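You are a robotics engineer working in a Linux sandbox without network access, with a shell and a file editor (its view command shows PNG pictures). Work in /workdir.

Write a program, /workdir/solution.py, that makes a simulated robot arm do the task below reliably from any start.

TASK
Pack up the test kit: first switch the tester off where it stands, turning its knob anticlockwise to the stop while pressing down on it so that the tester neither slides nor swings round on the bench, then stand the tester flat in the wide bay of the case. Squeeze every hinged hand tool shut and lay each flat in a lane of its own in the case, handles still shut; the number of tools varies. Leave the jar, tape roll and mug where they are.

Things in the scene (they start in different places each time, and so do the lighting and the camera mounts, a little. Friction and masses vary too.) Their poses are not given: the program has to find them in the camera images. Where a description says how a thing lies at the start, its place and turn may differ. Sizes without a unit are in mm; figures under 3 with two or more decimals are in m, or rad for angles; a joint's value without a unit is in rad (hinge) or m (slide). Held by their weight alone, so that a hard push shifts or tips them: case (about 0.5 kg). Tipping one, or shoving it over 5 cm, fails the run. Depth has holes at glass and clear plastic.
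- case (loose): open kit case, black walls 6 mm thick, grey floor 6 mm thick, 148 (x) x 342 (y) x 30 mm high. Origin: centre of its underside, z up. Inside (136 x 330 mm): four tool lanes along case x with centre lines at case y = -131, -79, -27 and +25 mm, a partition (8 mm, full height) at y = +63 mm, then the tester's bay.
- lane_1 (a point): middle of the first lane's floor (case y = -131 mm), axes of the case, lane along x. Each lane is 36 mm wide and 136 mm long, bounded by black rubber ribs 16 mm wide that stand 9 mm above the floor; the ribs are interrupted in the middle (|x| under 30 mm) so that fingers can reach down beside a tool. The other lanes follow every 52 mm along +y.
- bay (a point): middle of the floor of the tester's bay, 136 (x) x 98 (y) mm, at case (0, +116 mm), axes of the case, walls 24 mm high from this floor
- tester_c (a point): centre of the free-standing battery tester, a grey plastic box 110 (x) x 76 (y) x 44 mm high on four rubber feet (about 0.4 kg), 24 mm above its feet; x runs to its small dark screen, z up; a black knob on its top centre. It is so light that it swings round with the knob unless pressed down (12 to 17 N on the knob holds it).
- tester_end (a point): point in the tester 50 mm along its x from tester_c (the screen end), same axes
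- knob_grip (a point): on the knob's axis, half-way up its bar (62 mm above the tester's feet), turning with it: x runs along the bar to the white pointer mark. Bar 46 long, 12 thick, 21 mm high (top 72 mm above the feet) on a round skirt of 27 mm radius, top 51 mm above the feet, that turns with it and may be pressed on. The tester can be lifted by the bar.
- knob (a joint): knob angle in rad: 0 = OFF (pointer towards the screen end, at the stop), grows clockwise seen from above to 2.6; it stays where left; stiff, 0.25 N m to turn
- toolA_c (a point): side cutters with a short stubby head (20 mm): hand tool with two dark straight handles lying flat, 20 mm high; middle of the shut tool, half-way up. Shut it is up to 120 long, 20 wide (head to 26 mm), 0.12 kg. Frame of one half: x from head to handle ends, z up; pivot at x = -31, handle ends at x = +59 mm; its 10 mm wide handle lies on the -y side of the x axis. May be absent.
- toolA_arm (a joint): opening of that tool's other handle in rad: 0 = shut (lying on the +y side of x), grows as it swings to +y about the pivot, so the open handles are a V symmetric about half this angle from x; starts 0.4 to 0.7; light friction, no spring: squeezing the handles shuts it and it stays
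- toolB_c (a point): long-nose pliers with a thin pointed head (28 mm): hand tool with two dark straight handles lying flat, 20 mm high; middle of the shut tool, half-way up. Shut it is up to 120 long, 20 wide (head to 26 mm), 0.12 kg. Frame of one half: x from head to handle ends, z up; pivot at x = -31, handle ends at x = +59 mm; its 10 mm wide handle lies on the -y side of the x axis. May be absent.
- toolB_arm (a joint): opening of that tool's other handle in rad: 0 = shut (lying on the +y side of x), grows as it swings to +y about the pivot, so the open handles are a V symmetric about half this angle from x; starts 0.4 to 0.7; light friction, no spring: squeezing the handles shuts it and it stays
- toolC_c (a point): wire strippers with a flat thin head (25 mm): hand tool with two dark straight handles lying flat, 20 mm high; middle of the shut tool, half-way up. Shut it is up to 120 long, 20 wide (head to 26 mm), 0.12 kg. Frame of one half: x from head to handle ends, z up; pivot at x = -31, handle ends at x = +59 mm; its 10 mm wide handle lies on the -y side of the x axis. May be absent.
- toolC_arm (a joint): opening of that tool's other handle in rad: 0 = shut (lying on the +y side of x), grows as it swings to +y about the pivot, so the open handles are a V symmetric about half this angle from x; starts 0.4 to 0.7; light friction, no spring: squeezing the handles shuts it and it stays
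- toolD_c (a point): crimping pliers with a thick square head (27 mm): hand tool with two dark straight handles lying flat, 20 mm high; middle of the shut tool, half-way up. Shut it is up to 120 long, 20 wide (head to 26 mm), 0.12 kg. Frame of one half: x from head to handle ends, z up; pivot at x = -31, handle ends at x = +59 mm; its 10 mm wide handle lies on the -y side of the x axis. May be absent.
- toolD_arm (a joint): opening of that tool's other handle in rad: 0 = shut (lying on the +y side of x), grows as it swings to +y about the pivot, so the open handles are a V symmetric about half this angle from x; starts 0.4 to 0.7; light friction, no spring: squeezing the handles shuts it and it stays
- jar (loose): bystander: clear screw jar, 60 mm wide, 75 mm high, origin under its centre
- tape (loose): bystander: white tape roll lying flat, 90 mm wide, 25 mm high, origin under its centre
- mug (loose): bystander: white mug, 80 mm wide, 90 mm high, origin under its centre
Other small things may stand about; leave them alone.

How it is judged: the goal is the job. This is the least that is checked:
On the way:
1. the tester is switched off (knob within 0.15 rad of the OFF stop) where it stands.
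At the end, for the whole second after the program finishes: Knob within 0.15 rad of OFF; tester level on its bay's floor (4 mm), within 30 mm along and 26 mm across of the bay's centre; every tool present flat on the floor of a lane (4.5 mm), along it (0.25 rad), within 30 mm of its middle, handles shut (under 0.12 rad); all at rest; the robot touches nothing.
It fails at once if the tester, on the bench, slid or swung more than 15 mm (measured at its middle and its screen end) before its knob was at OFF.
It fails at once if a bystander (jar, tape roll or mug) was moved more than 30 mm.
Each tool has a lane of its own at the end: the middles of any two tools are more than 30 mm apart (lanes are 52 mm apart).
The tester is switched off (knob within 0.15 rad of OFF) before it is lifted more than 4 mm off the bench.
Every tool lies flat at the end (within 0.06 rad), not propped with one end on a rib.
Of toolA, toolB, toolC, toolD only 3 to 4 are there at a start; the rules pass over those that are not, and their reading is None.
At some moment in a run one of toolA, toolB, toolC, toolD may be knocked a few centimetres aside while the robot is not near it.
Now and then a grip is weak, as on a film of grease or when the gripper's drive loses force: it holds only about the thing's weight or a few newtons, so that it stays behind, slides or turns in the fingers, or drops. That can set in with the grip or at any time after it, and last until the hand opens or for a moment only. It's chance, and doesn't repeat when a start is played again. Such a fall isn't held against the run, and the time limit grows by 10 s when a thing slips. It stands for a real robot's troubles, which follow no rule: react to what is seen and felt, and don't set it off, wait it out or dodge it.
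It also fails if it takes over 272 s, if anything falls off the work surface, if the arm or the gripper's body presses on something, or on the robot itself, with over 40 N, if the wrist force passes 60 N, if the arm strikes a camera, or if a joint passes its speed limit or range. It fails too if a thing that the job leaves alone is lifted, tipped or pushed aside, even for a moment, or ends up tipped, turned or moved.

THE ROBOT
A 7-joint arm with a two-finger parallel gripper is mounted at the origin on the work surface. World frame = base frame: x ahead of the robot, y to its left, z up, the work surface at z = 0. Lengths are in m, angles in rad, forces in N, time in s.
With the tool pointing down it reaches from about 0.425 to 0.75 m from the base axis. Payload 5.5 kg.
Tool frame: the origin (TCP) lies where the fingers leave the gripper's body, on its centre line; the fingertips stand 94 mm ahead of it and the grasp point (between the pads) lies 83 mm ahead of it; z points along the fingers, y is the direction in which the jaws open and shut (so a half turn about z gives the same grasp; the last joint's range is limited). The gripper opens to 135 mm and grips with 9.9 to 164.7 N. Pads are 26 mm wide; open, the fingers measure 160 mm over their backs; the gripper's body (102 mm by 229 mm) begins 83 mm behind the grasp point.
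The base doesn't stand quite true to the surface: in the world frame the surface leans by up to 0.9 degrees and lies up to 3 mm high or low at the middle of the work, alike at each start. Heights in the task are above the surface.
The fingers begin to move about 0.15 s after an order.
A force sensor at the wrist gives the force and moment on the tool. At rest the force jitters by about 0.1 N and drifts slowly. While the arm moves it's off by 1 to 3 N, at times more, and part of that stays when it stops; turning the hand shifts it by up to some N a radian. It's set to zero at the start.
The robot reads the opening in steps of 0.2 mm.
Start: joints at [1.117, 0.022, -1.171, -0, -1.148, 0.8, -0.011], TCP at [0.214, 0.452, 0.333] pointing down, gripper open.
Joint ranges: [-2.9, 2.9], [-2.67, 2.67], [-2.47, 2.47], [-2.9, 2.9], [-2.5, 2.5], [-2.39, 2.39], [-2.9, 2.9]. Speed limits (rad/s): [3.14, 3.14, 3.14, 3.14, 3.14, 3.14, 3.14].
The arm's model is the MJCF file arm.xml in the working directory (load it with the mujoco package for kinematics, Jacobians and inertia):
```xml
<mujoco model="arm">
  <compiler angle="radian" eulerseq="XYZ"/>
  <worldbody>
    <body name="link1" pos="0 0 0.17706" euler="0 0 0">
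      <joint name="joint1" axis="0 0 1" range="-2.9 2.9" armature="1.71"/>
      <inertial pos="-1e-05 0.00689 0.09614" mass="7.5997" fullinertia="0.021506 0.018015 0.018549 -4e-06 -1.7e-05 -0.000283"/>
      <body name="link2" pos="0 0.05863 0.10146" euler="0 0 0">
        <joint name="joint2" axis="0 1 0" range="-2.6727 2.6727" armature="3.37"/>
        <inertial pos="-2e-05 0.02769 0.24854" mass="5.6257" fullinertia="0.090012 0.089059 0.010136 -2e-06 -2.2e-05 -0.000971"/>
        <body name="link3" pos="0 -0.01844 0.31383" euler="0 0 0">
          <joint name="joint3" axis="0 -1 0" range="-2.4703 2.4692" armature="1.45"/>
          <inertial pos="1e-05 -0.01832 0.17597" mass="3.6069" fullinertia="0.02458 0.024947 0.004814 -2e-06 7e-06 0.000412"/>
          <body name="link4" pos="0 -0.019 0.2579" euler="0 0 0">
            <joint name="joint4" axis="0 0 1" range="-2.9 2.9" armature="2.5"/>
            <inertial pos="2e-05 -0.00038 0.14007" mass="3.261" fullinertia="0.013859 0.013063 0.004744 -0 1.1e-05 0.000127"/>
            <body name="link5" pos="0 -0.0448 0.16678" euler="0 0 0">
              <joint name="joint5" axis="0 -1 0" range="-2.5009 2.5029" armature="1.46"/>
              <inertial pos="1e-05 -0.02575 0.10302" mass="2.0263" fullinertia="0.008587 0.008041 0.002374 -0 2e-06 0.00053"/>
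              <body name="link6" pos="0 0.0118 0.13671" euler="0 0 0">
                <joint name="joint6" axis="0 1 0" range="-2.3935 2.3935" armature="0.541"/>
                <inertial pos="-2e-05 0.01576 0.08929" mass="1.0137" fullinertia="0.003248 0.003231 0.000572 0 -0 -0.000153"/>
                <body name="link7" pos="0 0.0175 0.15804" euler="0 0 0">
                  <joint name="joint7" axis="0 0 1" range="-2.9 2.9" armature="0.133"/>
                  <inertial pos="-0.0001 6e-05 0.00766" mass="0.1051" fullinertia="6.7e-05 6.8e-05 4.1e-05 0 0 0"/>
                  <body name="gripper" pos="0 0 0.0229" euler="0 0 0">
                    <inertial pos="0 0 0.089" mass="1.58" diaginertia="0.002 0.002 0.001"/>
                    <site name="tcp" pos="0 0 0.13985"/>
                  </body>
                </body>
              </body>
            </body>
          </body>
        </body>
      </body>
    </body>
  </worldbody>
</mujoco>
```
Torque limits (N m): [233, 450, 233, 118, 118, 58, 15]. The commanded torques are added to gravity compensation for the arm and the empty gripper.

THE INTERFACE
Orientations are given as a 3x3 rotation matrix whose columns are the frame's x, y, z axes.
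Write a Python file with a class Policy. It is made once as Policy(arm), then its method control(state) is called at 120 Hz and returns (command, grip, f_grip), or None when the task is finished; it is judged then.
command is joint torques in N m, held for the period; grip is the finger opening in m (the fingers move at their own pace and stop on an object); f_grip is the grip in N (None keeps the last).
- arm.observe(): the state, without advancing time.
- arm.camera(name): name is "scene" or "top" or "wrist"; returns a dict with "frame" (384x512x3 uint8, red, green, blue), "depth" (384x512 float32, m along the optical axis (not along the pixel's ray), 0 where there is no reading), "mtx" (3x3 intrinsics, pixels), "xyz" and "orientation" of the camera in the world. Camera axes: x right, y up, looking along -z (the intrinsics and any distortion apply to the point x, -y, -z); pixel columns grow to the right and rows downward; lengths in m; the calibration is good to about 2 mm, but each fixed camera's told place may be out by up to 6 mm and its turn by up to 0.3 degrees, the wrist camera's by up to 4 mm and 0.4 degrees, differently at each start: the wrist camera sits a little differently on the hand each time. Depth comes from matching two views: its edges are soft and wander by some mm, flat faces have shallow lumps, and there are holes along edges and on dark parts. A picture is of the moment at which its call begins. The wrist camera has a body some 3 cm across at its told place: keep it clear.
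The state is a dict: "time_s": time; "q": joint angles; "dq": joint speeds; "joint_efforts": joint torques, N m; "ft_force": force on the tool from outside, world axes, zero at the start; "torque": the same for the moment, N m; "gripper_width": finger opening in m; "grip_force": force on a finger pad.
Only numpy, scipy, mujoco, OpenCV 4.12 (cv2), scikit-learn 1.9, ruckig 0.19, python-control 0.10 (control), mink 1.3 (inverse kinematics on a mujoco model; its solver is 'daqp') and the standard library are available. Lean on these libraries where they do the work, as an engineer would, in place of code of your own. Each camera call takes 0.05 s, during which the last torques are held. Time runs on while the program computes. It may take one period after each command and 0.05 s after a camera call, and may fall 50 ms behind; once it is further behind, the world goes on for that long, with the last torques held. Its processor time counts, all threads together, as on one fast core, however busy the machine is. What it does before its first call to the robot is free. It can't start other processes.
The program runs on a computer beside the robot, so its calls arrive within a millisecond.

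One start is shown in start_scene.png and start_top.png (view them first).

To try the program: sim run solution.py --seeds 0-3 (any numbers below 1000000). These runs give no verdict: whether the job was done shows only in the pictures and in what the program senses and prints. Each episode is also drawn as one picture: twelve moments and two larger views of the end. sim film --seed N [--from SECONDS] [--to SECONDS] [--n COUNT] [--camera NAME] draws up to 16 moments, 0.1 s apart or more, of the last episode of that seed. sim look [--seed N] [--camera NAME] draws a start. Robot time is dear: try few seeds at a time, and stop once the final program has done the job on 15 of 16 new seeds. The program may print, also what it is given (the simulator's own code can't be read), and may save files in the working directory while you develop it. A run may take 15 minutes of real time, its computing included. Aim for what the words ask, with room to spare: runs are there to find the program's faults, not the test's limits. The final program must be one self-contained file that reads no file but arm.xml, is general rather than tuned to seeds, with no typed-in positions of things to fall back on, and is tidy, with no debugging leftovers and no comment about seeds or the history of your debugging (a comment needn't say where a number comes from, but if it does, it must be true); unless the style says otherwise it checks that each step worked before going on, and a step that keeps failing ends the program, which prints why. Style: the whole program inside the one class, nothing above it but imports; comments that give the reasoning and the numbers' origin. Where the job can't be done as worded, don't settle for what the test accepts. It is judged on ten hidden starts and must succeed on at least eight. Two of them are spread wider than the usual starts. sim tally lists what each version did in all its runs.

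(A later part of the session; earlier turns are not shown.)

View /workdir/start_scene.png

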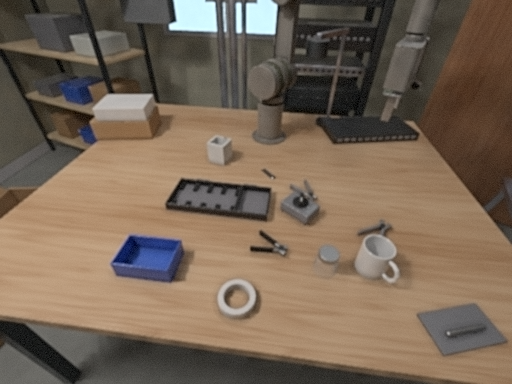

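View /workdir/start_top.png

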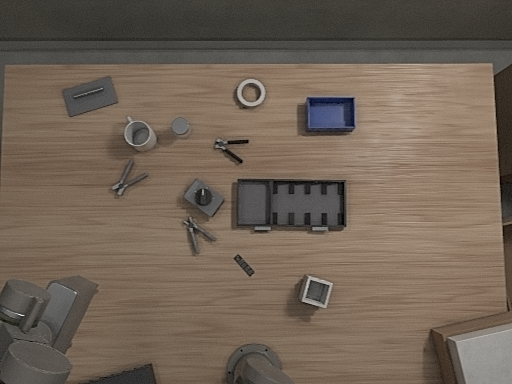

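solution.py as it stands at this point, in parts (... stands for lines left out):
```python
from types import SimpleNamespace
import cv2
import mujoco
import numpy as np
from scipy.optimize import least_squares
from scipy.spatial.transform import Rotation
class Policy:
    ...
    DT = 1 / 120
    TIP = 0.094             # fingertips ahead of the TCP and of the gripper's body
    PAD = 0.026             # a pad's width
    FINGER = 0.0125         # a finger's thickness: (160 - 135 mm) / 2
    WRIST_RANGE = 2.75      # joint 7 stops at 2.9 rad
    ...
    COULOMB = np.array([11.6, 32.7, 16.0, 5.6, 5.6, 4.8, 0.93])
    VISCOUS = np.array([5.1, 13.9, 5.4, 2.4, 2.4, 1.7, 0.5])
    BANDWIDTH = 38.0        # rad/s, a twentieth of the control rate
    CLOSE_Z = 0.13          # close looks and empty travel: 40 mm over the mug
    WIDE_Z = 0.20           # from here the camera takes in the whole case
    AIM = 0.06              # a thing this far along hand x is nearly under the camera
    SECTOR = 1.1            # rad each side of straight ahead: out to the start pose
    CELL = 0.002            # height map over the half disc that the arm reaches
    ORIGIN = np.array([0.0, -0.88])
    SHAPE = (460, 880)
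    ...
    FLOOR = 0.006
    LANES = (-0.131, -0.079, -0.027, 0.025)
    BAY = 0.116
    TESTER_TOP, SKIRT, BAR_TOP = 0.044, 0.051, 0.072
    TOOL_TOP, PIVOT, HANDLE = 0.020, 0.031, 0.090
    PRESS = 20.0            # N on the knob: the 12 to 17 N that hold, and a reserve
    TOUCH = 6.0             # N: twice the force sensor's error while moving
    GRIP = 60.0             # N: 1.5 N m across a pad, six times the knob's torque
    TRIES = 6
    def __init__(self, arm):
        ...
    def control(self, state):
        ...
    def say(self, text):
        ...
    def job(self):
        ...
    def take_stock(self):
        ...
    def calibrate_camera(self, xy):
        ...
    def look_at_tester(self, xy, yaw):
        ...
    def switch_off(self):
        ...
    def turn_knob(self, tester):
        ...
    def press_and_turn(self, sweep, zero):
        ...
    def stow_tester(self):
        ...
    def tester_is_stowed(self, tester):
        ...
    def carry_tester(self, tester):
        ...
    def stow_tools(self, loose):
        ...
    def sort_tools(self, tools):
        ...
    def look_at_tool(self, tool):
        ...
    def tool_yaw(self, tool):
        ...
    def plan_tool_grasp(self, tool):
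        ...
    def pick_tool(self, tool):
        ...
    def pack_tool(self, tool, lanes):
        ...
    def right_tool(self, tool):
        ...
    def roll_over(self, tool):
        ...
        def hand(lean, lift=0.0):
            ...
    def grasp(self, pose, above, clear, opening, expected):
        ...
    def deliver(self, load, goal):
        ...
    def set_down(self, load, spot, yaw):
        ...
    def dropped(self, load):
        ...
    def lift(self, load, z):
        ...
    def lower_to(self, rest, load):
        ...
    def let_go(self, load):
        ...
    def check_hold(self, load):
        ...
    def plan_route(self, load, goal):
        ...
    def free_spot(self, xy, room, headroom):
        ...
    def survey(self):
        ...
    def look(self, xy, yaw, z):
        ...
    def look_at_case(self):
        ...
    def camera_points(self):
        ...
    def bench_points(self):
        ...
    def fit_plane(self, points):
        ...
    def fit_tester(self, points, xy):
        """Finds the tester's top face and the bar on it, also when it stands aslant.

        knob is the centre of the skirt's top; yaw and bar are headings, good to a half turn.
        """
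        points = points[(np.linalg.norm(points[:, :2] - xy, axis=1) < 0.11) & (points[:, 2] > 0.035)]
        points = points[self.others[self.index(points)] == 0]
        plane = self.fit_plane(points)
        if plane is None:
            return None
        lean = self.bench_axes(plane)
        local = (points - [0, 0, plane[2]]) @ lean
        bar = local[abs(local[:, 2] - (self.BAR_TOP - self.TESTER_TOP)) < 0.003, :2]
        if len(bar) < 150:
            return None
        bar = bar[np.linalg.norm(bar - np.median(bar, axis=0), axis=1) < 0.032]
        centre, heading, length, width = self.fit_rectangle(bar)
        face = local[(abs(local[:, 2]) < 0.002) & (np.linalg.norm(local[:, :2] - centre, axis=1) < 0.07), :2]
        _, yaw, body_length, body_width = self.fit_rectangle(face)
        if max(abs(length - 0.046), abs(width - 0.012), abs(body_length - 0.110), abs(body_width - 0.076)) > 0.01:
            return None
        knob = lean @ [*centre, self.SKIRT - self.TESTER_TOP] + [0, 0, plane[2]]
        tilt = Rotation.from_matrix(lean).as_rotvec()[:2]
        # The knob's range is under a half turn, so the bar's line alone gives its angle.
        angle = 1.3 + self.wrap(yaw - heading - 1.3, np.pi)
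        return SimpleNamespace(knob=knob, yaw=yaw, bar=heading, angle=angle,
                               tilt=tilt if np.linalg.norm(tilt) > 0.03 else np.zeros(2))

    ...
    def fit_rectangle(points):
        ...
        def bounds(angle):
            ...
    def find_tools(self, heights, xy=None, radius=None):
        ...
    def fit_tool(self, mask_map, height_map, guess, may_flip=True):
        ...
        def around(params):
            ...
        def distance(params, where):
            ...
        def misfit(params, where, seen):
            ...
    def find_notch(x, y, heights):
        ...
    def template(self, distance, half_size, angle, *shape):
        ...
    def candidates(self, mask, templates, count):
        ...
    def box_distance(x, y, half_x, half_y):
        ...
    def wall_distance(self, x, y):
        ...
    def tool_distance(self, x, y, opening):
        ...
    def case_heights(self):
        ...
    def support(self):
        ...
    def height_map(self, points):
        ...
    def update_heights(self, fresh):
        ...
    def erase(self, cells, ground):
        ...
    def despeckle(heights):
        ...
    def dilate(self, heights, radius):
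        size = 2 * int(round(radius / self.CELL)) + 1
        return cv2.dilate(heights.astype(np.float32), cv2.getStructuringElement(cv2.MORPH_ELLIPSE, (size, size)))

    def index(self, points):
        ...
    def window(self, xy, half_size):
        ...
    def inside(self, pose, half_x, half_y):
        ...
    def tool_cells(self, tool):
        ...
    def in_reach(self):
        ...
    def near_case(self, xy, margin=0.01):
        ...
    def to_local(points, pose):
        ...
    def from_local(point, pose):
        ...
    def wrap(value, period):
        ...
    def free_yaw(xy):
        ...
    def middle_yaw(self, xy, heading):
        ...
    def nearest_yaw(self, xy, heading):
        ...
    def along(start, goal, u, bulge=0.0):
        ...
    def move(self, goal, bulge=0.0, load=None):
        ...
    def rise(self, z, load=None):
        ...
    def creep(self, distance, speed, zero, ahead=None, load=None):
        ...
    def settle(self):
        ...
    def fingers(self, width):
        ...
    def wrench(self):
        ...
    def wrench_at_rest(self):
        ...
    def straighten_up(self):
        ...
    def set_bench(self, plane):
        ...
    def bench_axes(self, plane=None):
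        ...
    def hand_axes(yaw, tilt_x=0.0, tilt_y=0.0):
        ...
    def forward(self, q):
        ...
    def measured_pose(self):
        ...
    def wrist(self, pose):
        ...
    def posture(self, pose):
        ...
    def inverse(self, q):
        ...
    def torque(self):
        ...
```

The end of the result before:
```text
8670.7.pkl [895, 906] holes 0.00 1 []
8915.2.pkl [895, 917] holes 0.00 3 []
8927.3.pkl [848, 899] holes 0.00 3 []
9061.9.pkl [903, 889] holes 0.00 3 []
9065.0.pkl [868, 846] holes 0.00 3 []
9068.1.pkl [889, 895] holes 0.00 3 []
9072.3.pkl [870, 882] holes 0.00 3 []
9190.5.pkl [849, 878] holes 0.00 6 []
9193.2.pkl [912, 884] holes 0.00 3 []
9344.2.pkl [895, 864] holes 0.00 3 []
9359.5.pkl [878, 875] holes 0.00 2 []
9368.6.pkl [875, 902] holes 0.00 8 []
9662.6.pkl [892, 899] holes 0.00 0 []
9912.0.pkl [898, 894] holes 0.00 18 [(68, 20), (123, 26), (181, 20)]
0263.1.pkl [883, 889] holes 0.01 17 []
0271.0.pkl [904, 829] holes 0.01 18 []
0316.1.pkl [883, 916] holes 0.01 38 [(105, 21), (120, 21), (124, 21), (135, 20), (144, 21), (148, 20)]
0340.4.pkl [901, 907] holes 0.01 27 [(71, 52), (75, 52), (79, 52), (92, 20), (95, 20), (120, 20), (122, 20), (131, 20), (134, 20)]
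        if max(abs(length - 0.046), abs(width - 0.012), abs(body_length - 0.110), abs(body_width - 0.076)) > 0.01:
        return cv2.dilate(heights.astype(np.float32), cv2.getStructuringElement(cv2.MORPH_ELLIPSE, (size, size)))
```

```bash
cd /workdir; python - <<'EOF'
s=open('solution.py').read()
s=s.replace("""        if max(abs(length - 0.046), abs(width - 0.012), abs(body_length - 0.110), abs(body_width - 0.076)) > 0.01:
""","""        if not np.allclose([length, width, body_length, body_width], [0.046, 0.012, 0.110, 0.076], atol=0.01):
""")
s=s.replace("""        return cv2.dilate(heights.astype(np.float32), cv2.getStructuringElement(cv2.MORPH_ELLIPSE, (size, size)))
""","""        disc = cv2.getStructuringElement(cv2.MORPH_ELLIPSE, (size, size))
        return cv2.dilate(heights.astype(np.float32), disc)
""")
open('solution.py','w').write(s)
EOF
sim run solution.py --seeds 100-103 | tee f1.txt
```

```text
seed 100: ran (112.62 s, 4.32 s of it while the program computed)
  peaks (forces smoothed over 0.04 s; joint_speed as a share of its limit): {'wrist_N': 23.81, 'joint_speed': 0.54}
  printed:
       9.7 s  found the case, the tester and 4 tools
      17.9 s  camera corrected by [ 2.7 -1.1] mm
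      30.0 s  knob from 1.01 to -0.01 rad; tester slid 0.2 mm and swung 0.003 rad
      47.0 s  the tester stands in its bay, switched off
     110.2 s  4 tools lie shut in their lanes
     111.3 s  the tester stands in its bay, switched off
     111.3 s  the kit is packed
seed 101: ran (110.59 s, 3.97 s of it while the program computed)
  peaks (forces smoothed over 0.04 s; joint_speed as a share of its limit): {'wrist_N': 27.89, 'joint_speed': 0.54}
  printed:
       9.7 s  found the case, the tester and 3 tools
      17.8 s  camera corrected by [ 2.2 -1.1] mm
      30.0 s  knob from 1.76 to 0.01 rad; tester slid 0.4 mm and swung 0.003 rad
      48.2 s  the tester stands in its bay, switched off
     105.1 s  3 tools lie shut in their lanes
     109.2 s  the tester stands in its bay, switched off
     109.2 s  the kit is packed
seed 102: ran (108.73 s, 4.1 s of it while the program computed)
  peaks (forces smoothed over 0.04 s; joint_speed as a share of its limit): {'wrist_N': 27.08, 'joint_speed': 0.54}
  printed:
       9.7 s  found the case, the tester and 4 tools
      16.7 s  camera corrected by [-1.2 -0.8] mm
      28.0 s  knob from 2.35 to -0.00 rad; tester slid 0.1 mm and swung 0.003 rad
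      43.9 s  the tester stands in its bay, switched off
     105.9 s  4 tools lie shut in their lanes
     107.4 s  the tester stands in its bay, switched off
     107.4 s  the kit is packed
seed 103: ran (114.05 s, 4.13 s of it while the program computed)
  peaks (forces smoothed over 0.04 s; joint_speed as a share of its limit): {'wrist_N': 22.74, 'joint_speed': 0.54}
  printed:
       9.7 s  found the case, the tester and 4 tools
      18.4 s  camera corrected by [ 2.1 -3. ] mm
      31.1 s  knob from 1.83 to -0.01 rad; tester slid 0.3 mm and swung 0.004 rad
      49.9 s  the tester stands in its bay, switched off
     111.3 s  4 tools lie shut in their lanes
     112.7 s  the tester stands in its bay, switched off
     112.7 s  the kit is packed
seed 100 drawn, picture: /workdir/pics/film_25_100.png
seed 101 drawn, picture: /workdir/pics/film_25_101.png
seed 102 drawn, picture: /workdir/pics/film_25_102.png
seed 103 drawn, picture: /workdir/pics/film_25_103.png
4 run
```

```bash
cd /workdir; sim run solution.py --seeds 104-109 > f2.txt; grep -v "camera corr\|drawn\|printed\|stands in its bay" f2.txt
```

```text
seed 104: ran (107.35 s, 4.6 s of it while the program computed)
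  peaks (forces smoothed over 0.04 s; joint_speed as a share of its limit): {'wrist_N': 23.93, 'joint_speed': 0.54}
       9.7 s  found the case, the tester and 3 tools
      29.0 s  knob from 2.05 to -0.02 rad; tester slid 0.5 mm and swung -0.006 rad
     102.1 s  3 tools lie shut in their lanes
     106.0 s  the kit is packed
seed 105: ran (110.72 s, 4.44 s of it while the program computed)
  peaks (forces smoothed over 0.04 s; joint_speed as a share of its limit): {'wrist_N': 24.22, 'joint_speed': 0.54}
       9.7 s  found the case, the tester and 4 tools
      29.3 s  knob from 1.93 to 0.01 rad; tester slid 0.0 mm and swung 0.004 rad
     107.8 s  4 tools lie shut in their lanes
     109.4 s  the kit is packed
seed 106: ran (105.67 s, 4.33 s of it while the program computed)
  peaks (forces smoothed over 0.04 s; joint_speed as a share of its limit): {'wrist_N': 22.52, 'joint_speed': 0.54}
       9.7 s  found the case, the tester and 3 tools
      27.9 s  knob from 1.48 to -0.01 rad; tester slid 0.3 mm and swung -0.003 rad
     100.5 s  3 tools lie shut in their lanes
     104.3 s  the kit is packed
seed 107: ran (113.37 s, 4.9 s of it while the program computed)
  peaks (forces smoothed over 0.04 s; joint_speed as a share of its limit): {'wrist_N': 23.18, 'joint_speed': 0.54}
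       9.7 s  found the case, the tester and 3 tools
      28.2 s  knob from 1.08 to -0.01 rad; tester slid 0.2 mm and swung 0.009 rad
     108.2 s  3 tools lie shut in their lanes
     112.0 s  the kit is packed
seed 108: ran (113.22 s, 4.28 s of it while the program computed)
  peaks (forces smoothed over 0.04 s; joint_speed as a share of its limit): {'wrist_N': 26.59, 'joint_speed': 0.54}
       9.7 s  found the case, the tester and 4 tools
      30.8 s  knob from 2.14 to -0.00 rad; tester slid 0.5 mm and swung -0.004 rad
     110.8 s  4 tools lie shut in their lanes
     111.9 s  the kit is packed
seed 109: ran (102.32 s, 4.02 s of it while the program computed)
  peaks (forces smoothed over 0.04 s; joint_speed as a share of its limit): {'wrist_N': 21.49, 'joint_speed': 0.54}
       9.7 s  found the case, the tester and 3 tools
      27.5 s  knob from 1.37 to -0.00 rad; tester slid 0.4 mm and swung 0.011 rad
      97.5 s  3 tools lie shut in their lanes
     101.0 s  the kit is packed
6 run
```

```bash
cd /workdir; sim run solution.py --seeds 110-115 > f3.txt; grep -v "camera corr\|drawn\|printed\|stands in its bay" f3.txt; sim film --seed 100 --from 109 --to 110 --n 1 --camera wrist
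```

```text
seed 110: ran (107.5 s, 4.88 s of it while the program computed)
  peaks (forces smoothed over 0.04 s; joint_speed as a share of its limit): {'wrist_N': 28.42, 'joint_speed': 0.54}
       9.7 s  found the case, the tester and 3 tools
      28.5 s  knob from 1.23 to -0.00 rad; tester slid 0.3 mm and swung -0.007 rad
     102.6 s  3 tools lie shut in their lanes
     106.2 s  the kit is packed
seed 111: ran (107.84 s, 3.88 s of it while the program computed)
  peaks (forces smoothed over 0.04 s; joint_speed as a share of its limit): {'wrist_N': 29.29, 'joint_speed': 0.54}
       9.7 s  found the case, the tester and 3 tools
      31.1 s  knob from 2.22 to -0.01 rad; tester slid 0.3 mm and swung 0.003 rad
     102.7 s  3 tools lie shut in their lanes
     106.5 s  the kit is packed
seed 112: ran (109.79 s, 3.9 s of it while the program computed)
  peaks (forces smoothed over 0.04 s; joint_speed as a share of its limit): {'wrist_N': 23.33, 'joint_speed': 0.54}
       9.7 s  found the case, the tester and 3 tools
      29.1 s  knob from 1.75 to -0.01 rad; tester slid 0.1 mm and swung 0.001 rad
     104.7 s  3 tools lie shut in their lanes
     108.4 s  the kit is packed
seed 113: ran (100.39 s, 3.95 s of it while the program computed)
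  peaks (forces smoothed over 0.04 s; joint_speed as a share of its limit): {'wrist_N': 25.41, 'joint_speed': 0.54}
       9.7 s  found the case, the tester and 3 tools
      25.9 s  knob from 1.15 to -0.00 rad; tester slid 0.4 mm and swung -0.004 rad
      95.4 s  3 tools lie shut in their lanes
      99.0 s  the kit is packed
seed 114: ran (112.12 s, 4.17 s of it while the program computed)
  peaks (forces smoothed over 0.04 s; joint_speed as a share of its limit): {'wrist_N': 26.56, 'joint_speed': 0.54}
       9.7 s  found the case, the tester and 4 tools
      29.4 s  knob from 2.39 to 0.01 rad; tester slid 0.5 mm and swung 0.001 rad
     109.4 s  4 tools lie shut in their lanes
     110.8 s  the kit is packed
seed 115: ran (105.99 s, 4.32 s of it while the program computed)
  peaks (forces smoothed over 0.04 s; joint_speed as a share of its limit): {'wrist_N': 28.26, 'joint_speed': 0.54}
       9.7 s  found the case, the tester and 4 tools
      27.5 s  knob from 1.70 to 0.02 rad; tester slid 0.5 mm and swung -0.006 rad
     103.5 s  4 tools lie shut in their lanes
     104.6 s  the kit is packed
6 run
picture: /workdir/pics/part_0_100.png
```

```bash
cd /workdir; cat > dev/check.py <<'EOF'
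import re,subprocess,cv2,numpy as np,glob
txt=''.join(open(f'f{i}.txt').read() for i in (1,2,3)); W=[];T=[]
def film(s,t,cam):
    o=subprocess.run(f'sim film --seed {s} --from {t:.2f} --to {t+.05:.2f} --n 1 --camera {cam}'.split(),capture_output=True,text=True).stdout
    return cv2.imread(o.split('picture: ')[1].strip())
for s,body in re.findall(r'seed (\d+): ran(.*?kit is packed)',txt,re.S):
    t,n=re.search(r'([\d.]+) s  (\d) tools lie',body).groups()
    im=film(s,float(t)-(.15 if n=='4' else 11.6),'wrist'); im=cv2.resize(im[:im.shape[0],:int(im.shape[0]*4/3)],(480,360))[:230]; cv2.putText(im,f'{s}: {n}',(5,220),0,.7,(0,255,255),2); W.append(im)
    a=film(s,0,'scene'); b=film(s,float(t)+.5,'scene'); f=lambda i:cv2.resize(i[:,:int(i.shape[0]*4/3)],(480,360))[90:330]
    T.append(np.hstack([f(a),f(b)]))
cv2.imwrite('m.png',np.vstack([np.hstack(W[i:i+4]) for i in range(0,16,4)]))
cv2.imwrite('m2.png',np.vstack([np.hstack(T[i:i+2]) for i in range(0,16,2)]))
EOF
python dev/check.py; sim tally
```

View /workdir/m.png

View /workdir/m2.png

```text
version 1, dev/probe.py: 1 runs, on seeds 1; peak wrist force 0 N, highest fall 0 mm, largest shift of a thing to be left alone 0 mm
version 2, dev/probe.py: 1 runs, on seeds 1; peak wrist force 9 N, highest fall 0 mm, largest shift of a thing to be left alone 0 mm
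version 3, dev/rec.py: 1 runs, on seeds 1; peak wrist force 45 N, highest fall 0 mm, largest shift of a thing to be left alone 0 mm
version 4, dev/rec.py: 2 runs, on seeds 1-2; peak wrist force 28 N, highest fall 0 mm, largest shift of a thing to be left alone 0 mm
version 5, dev/rec.py: 6 runs, on seeds 3-8; peak wrist force 31 N, highest fall 0 mm, largest shift of a thing to be left alone 0 mm
version 6, dev/rec.py: 4 runs, on seeds 10-13; peak wrist force 26 N, highest fall 62 mm, largest shift of a thing to be left alone 0 mm
version 7, dev/rec.py: 1 runs, on seeds 5; peak wrist force 23 N, highest fall 0 mm, largest shift of a thing to be left alone 0 mm
version 8, dev/rec.py: 1 runs, on seeds 5; peak wrist force 24 N, highest fall 3 mm, largest shift of a thing to be left alone 0 mm
version 9, dev/rec.py: 4 runs, on seeds 14-17; peak wrist force 28 N, highest fall 36 mm, largest shift of a thing to be left alone 0 mm
version 10, solution.py as it stands: 16 runs, on seeds 100-115; peak wrist force 29 N, highest fall 0 mm, largest shift of a thing to be left alone 0 mm
```

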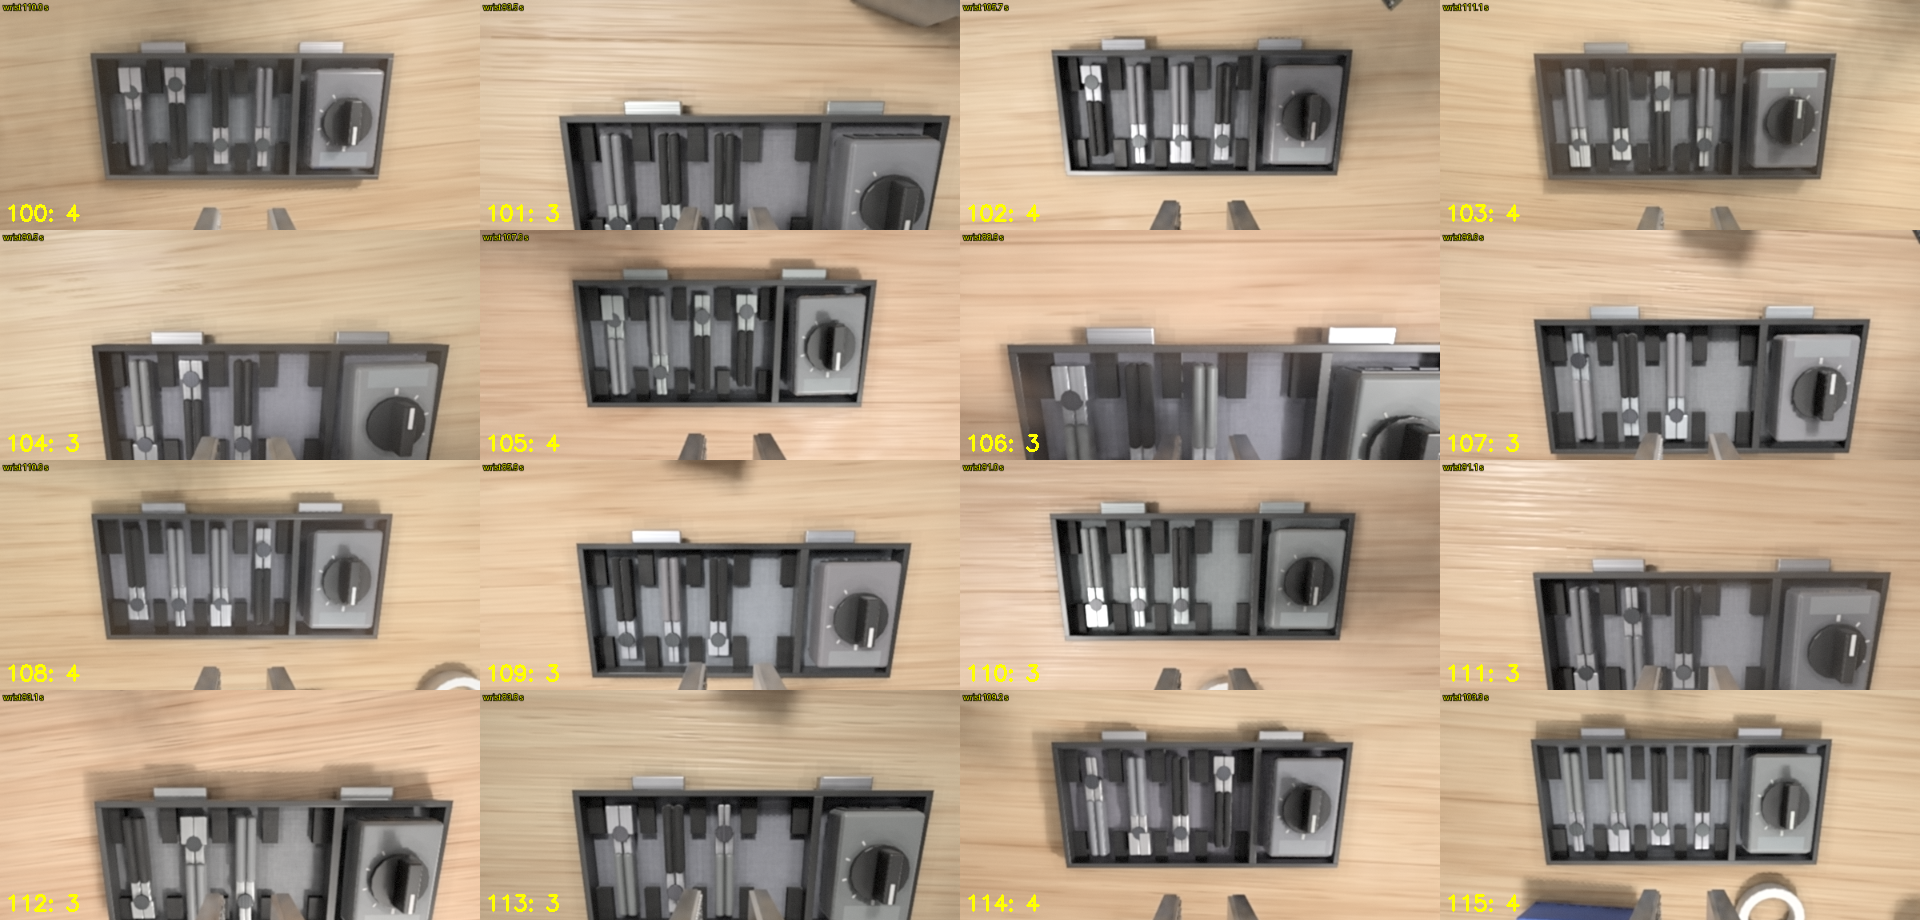

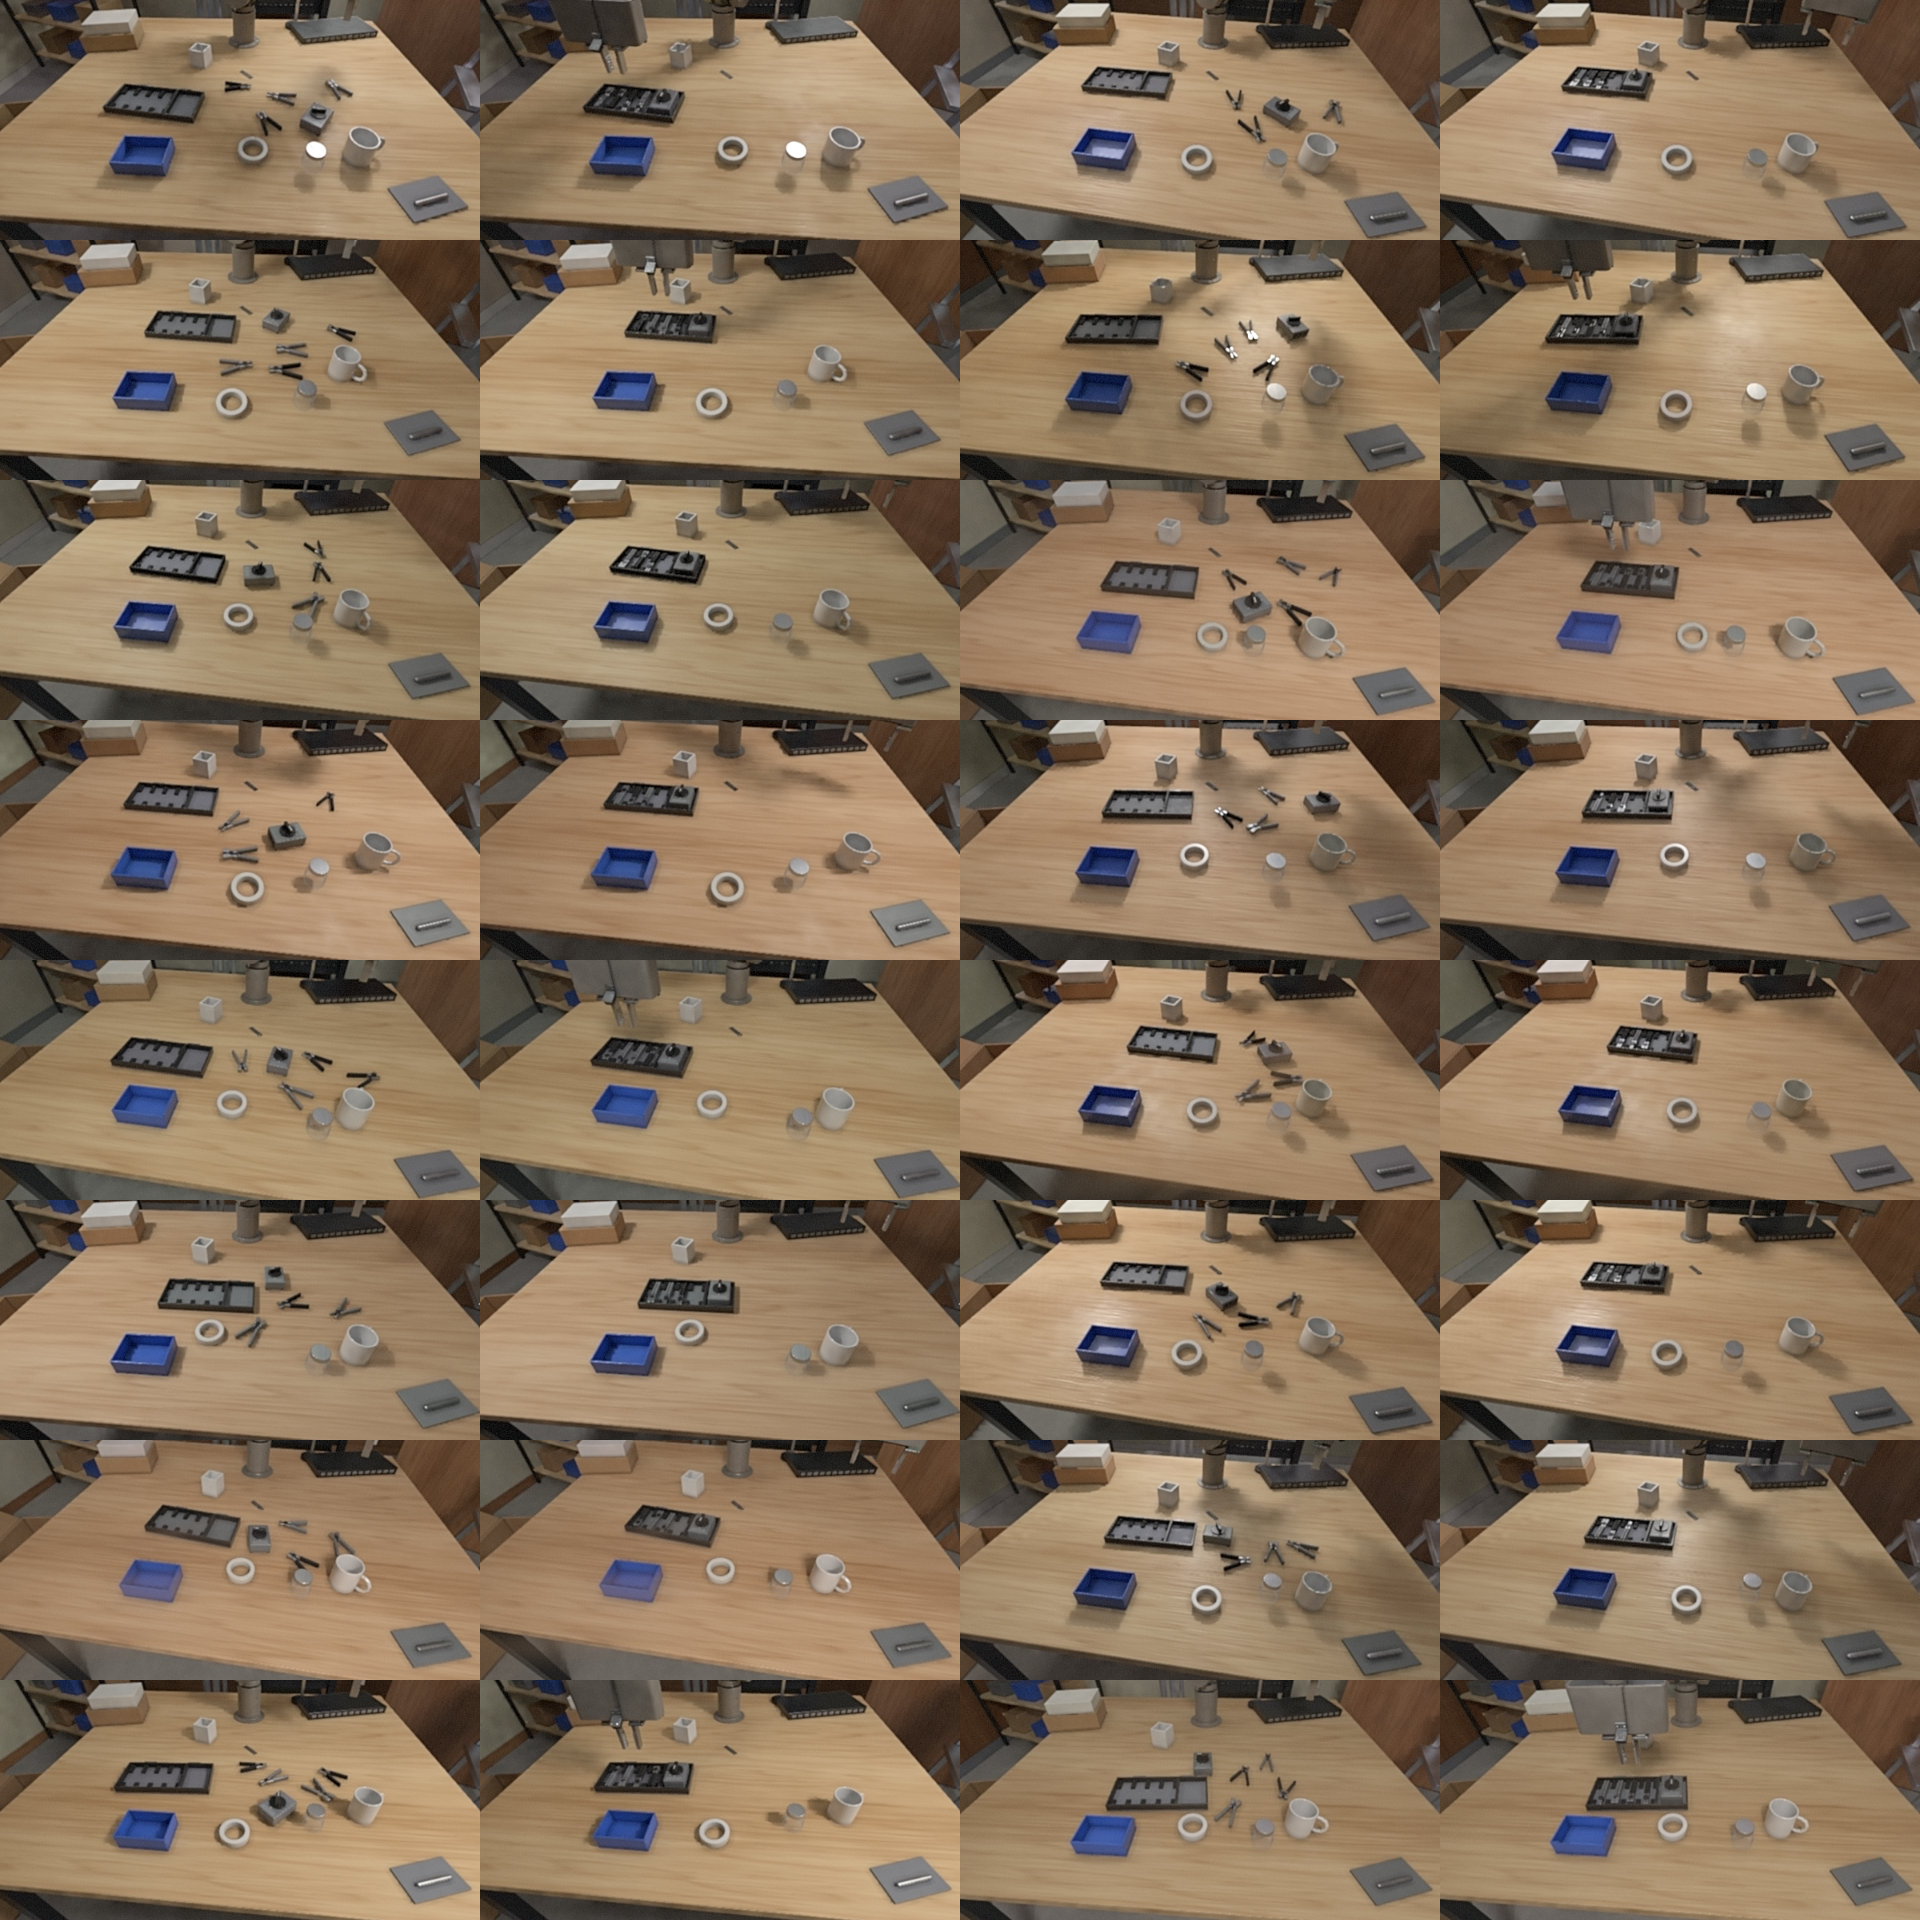

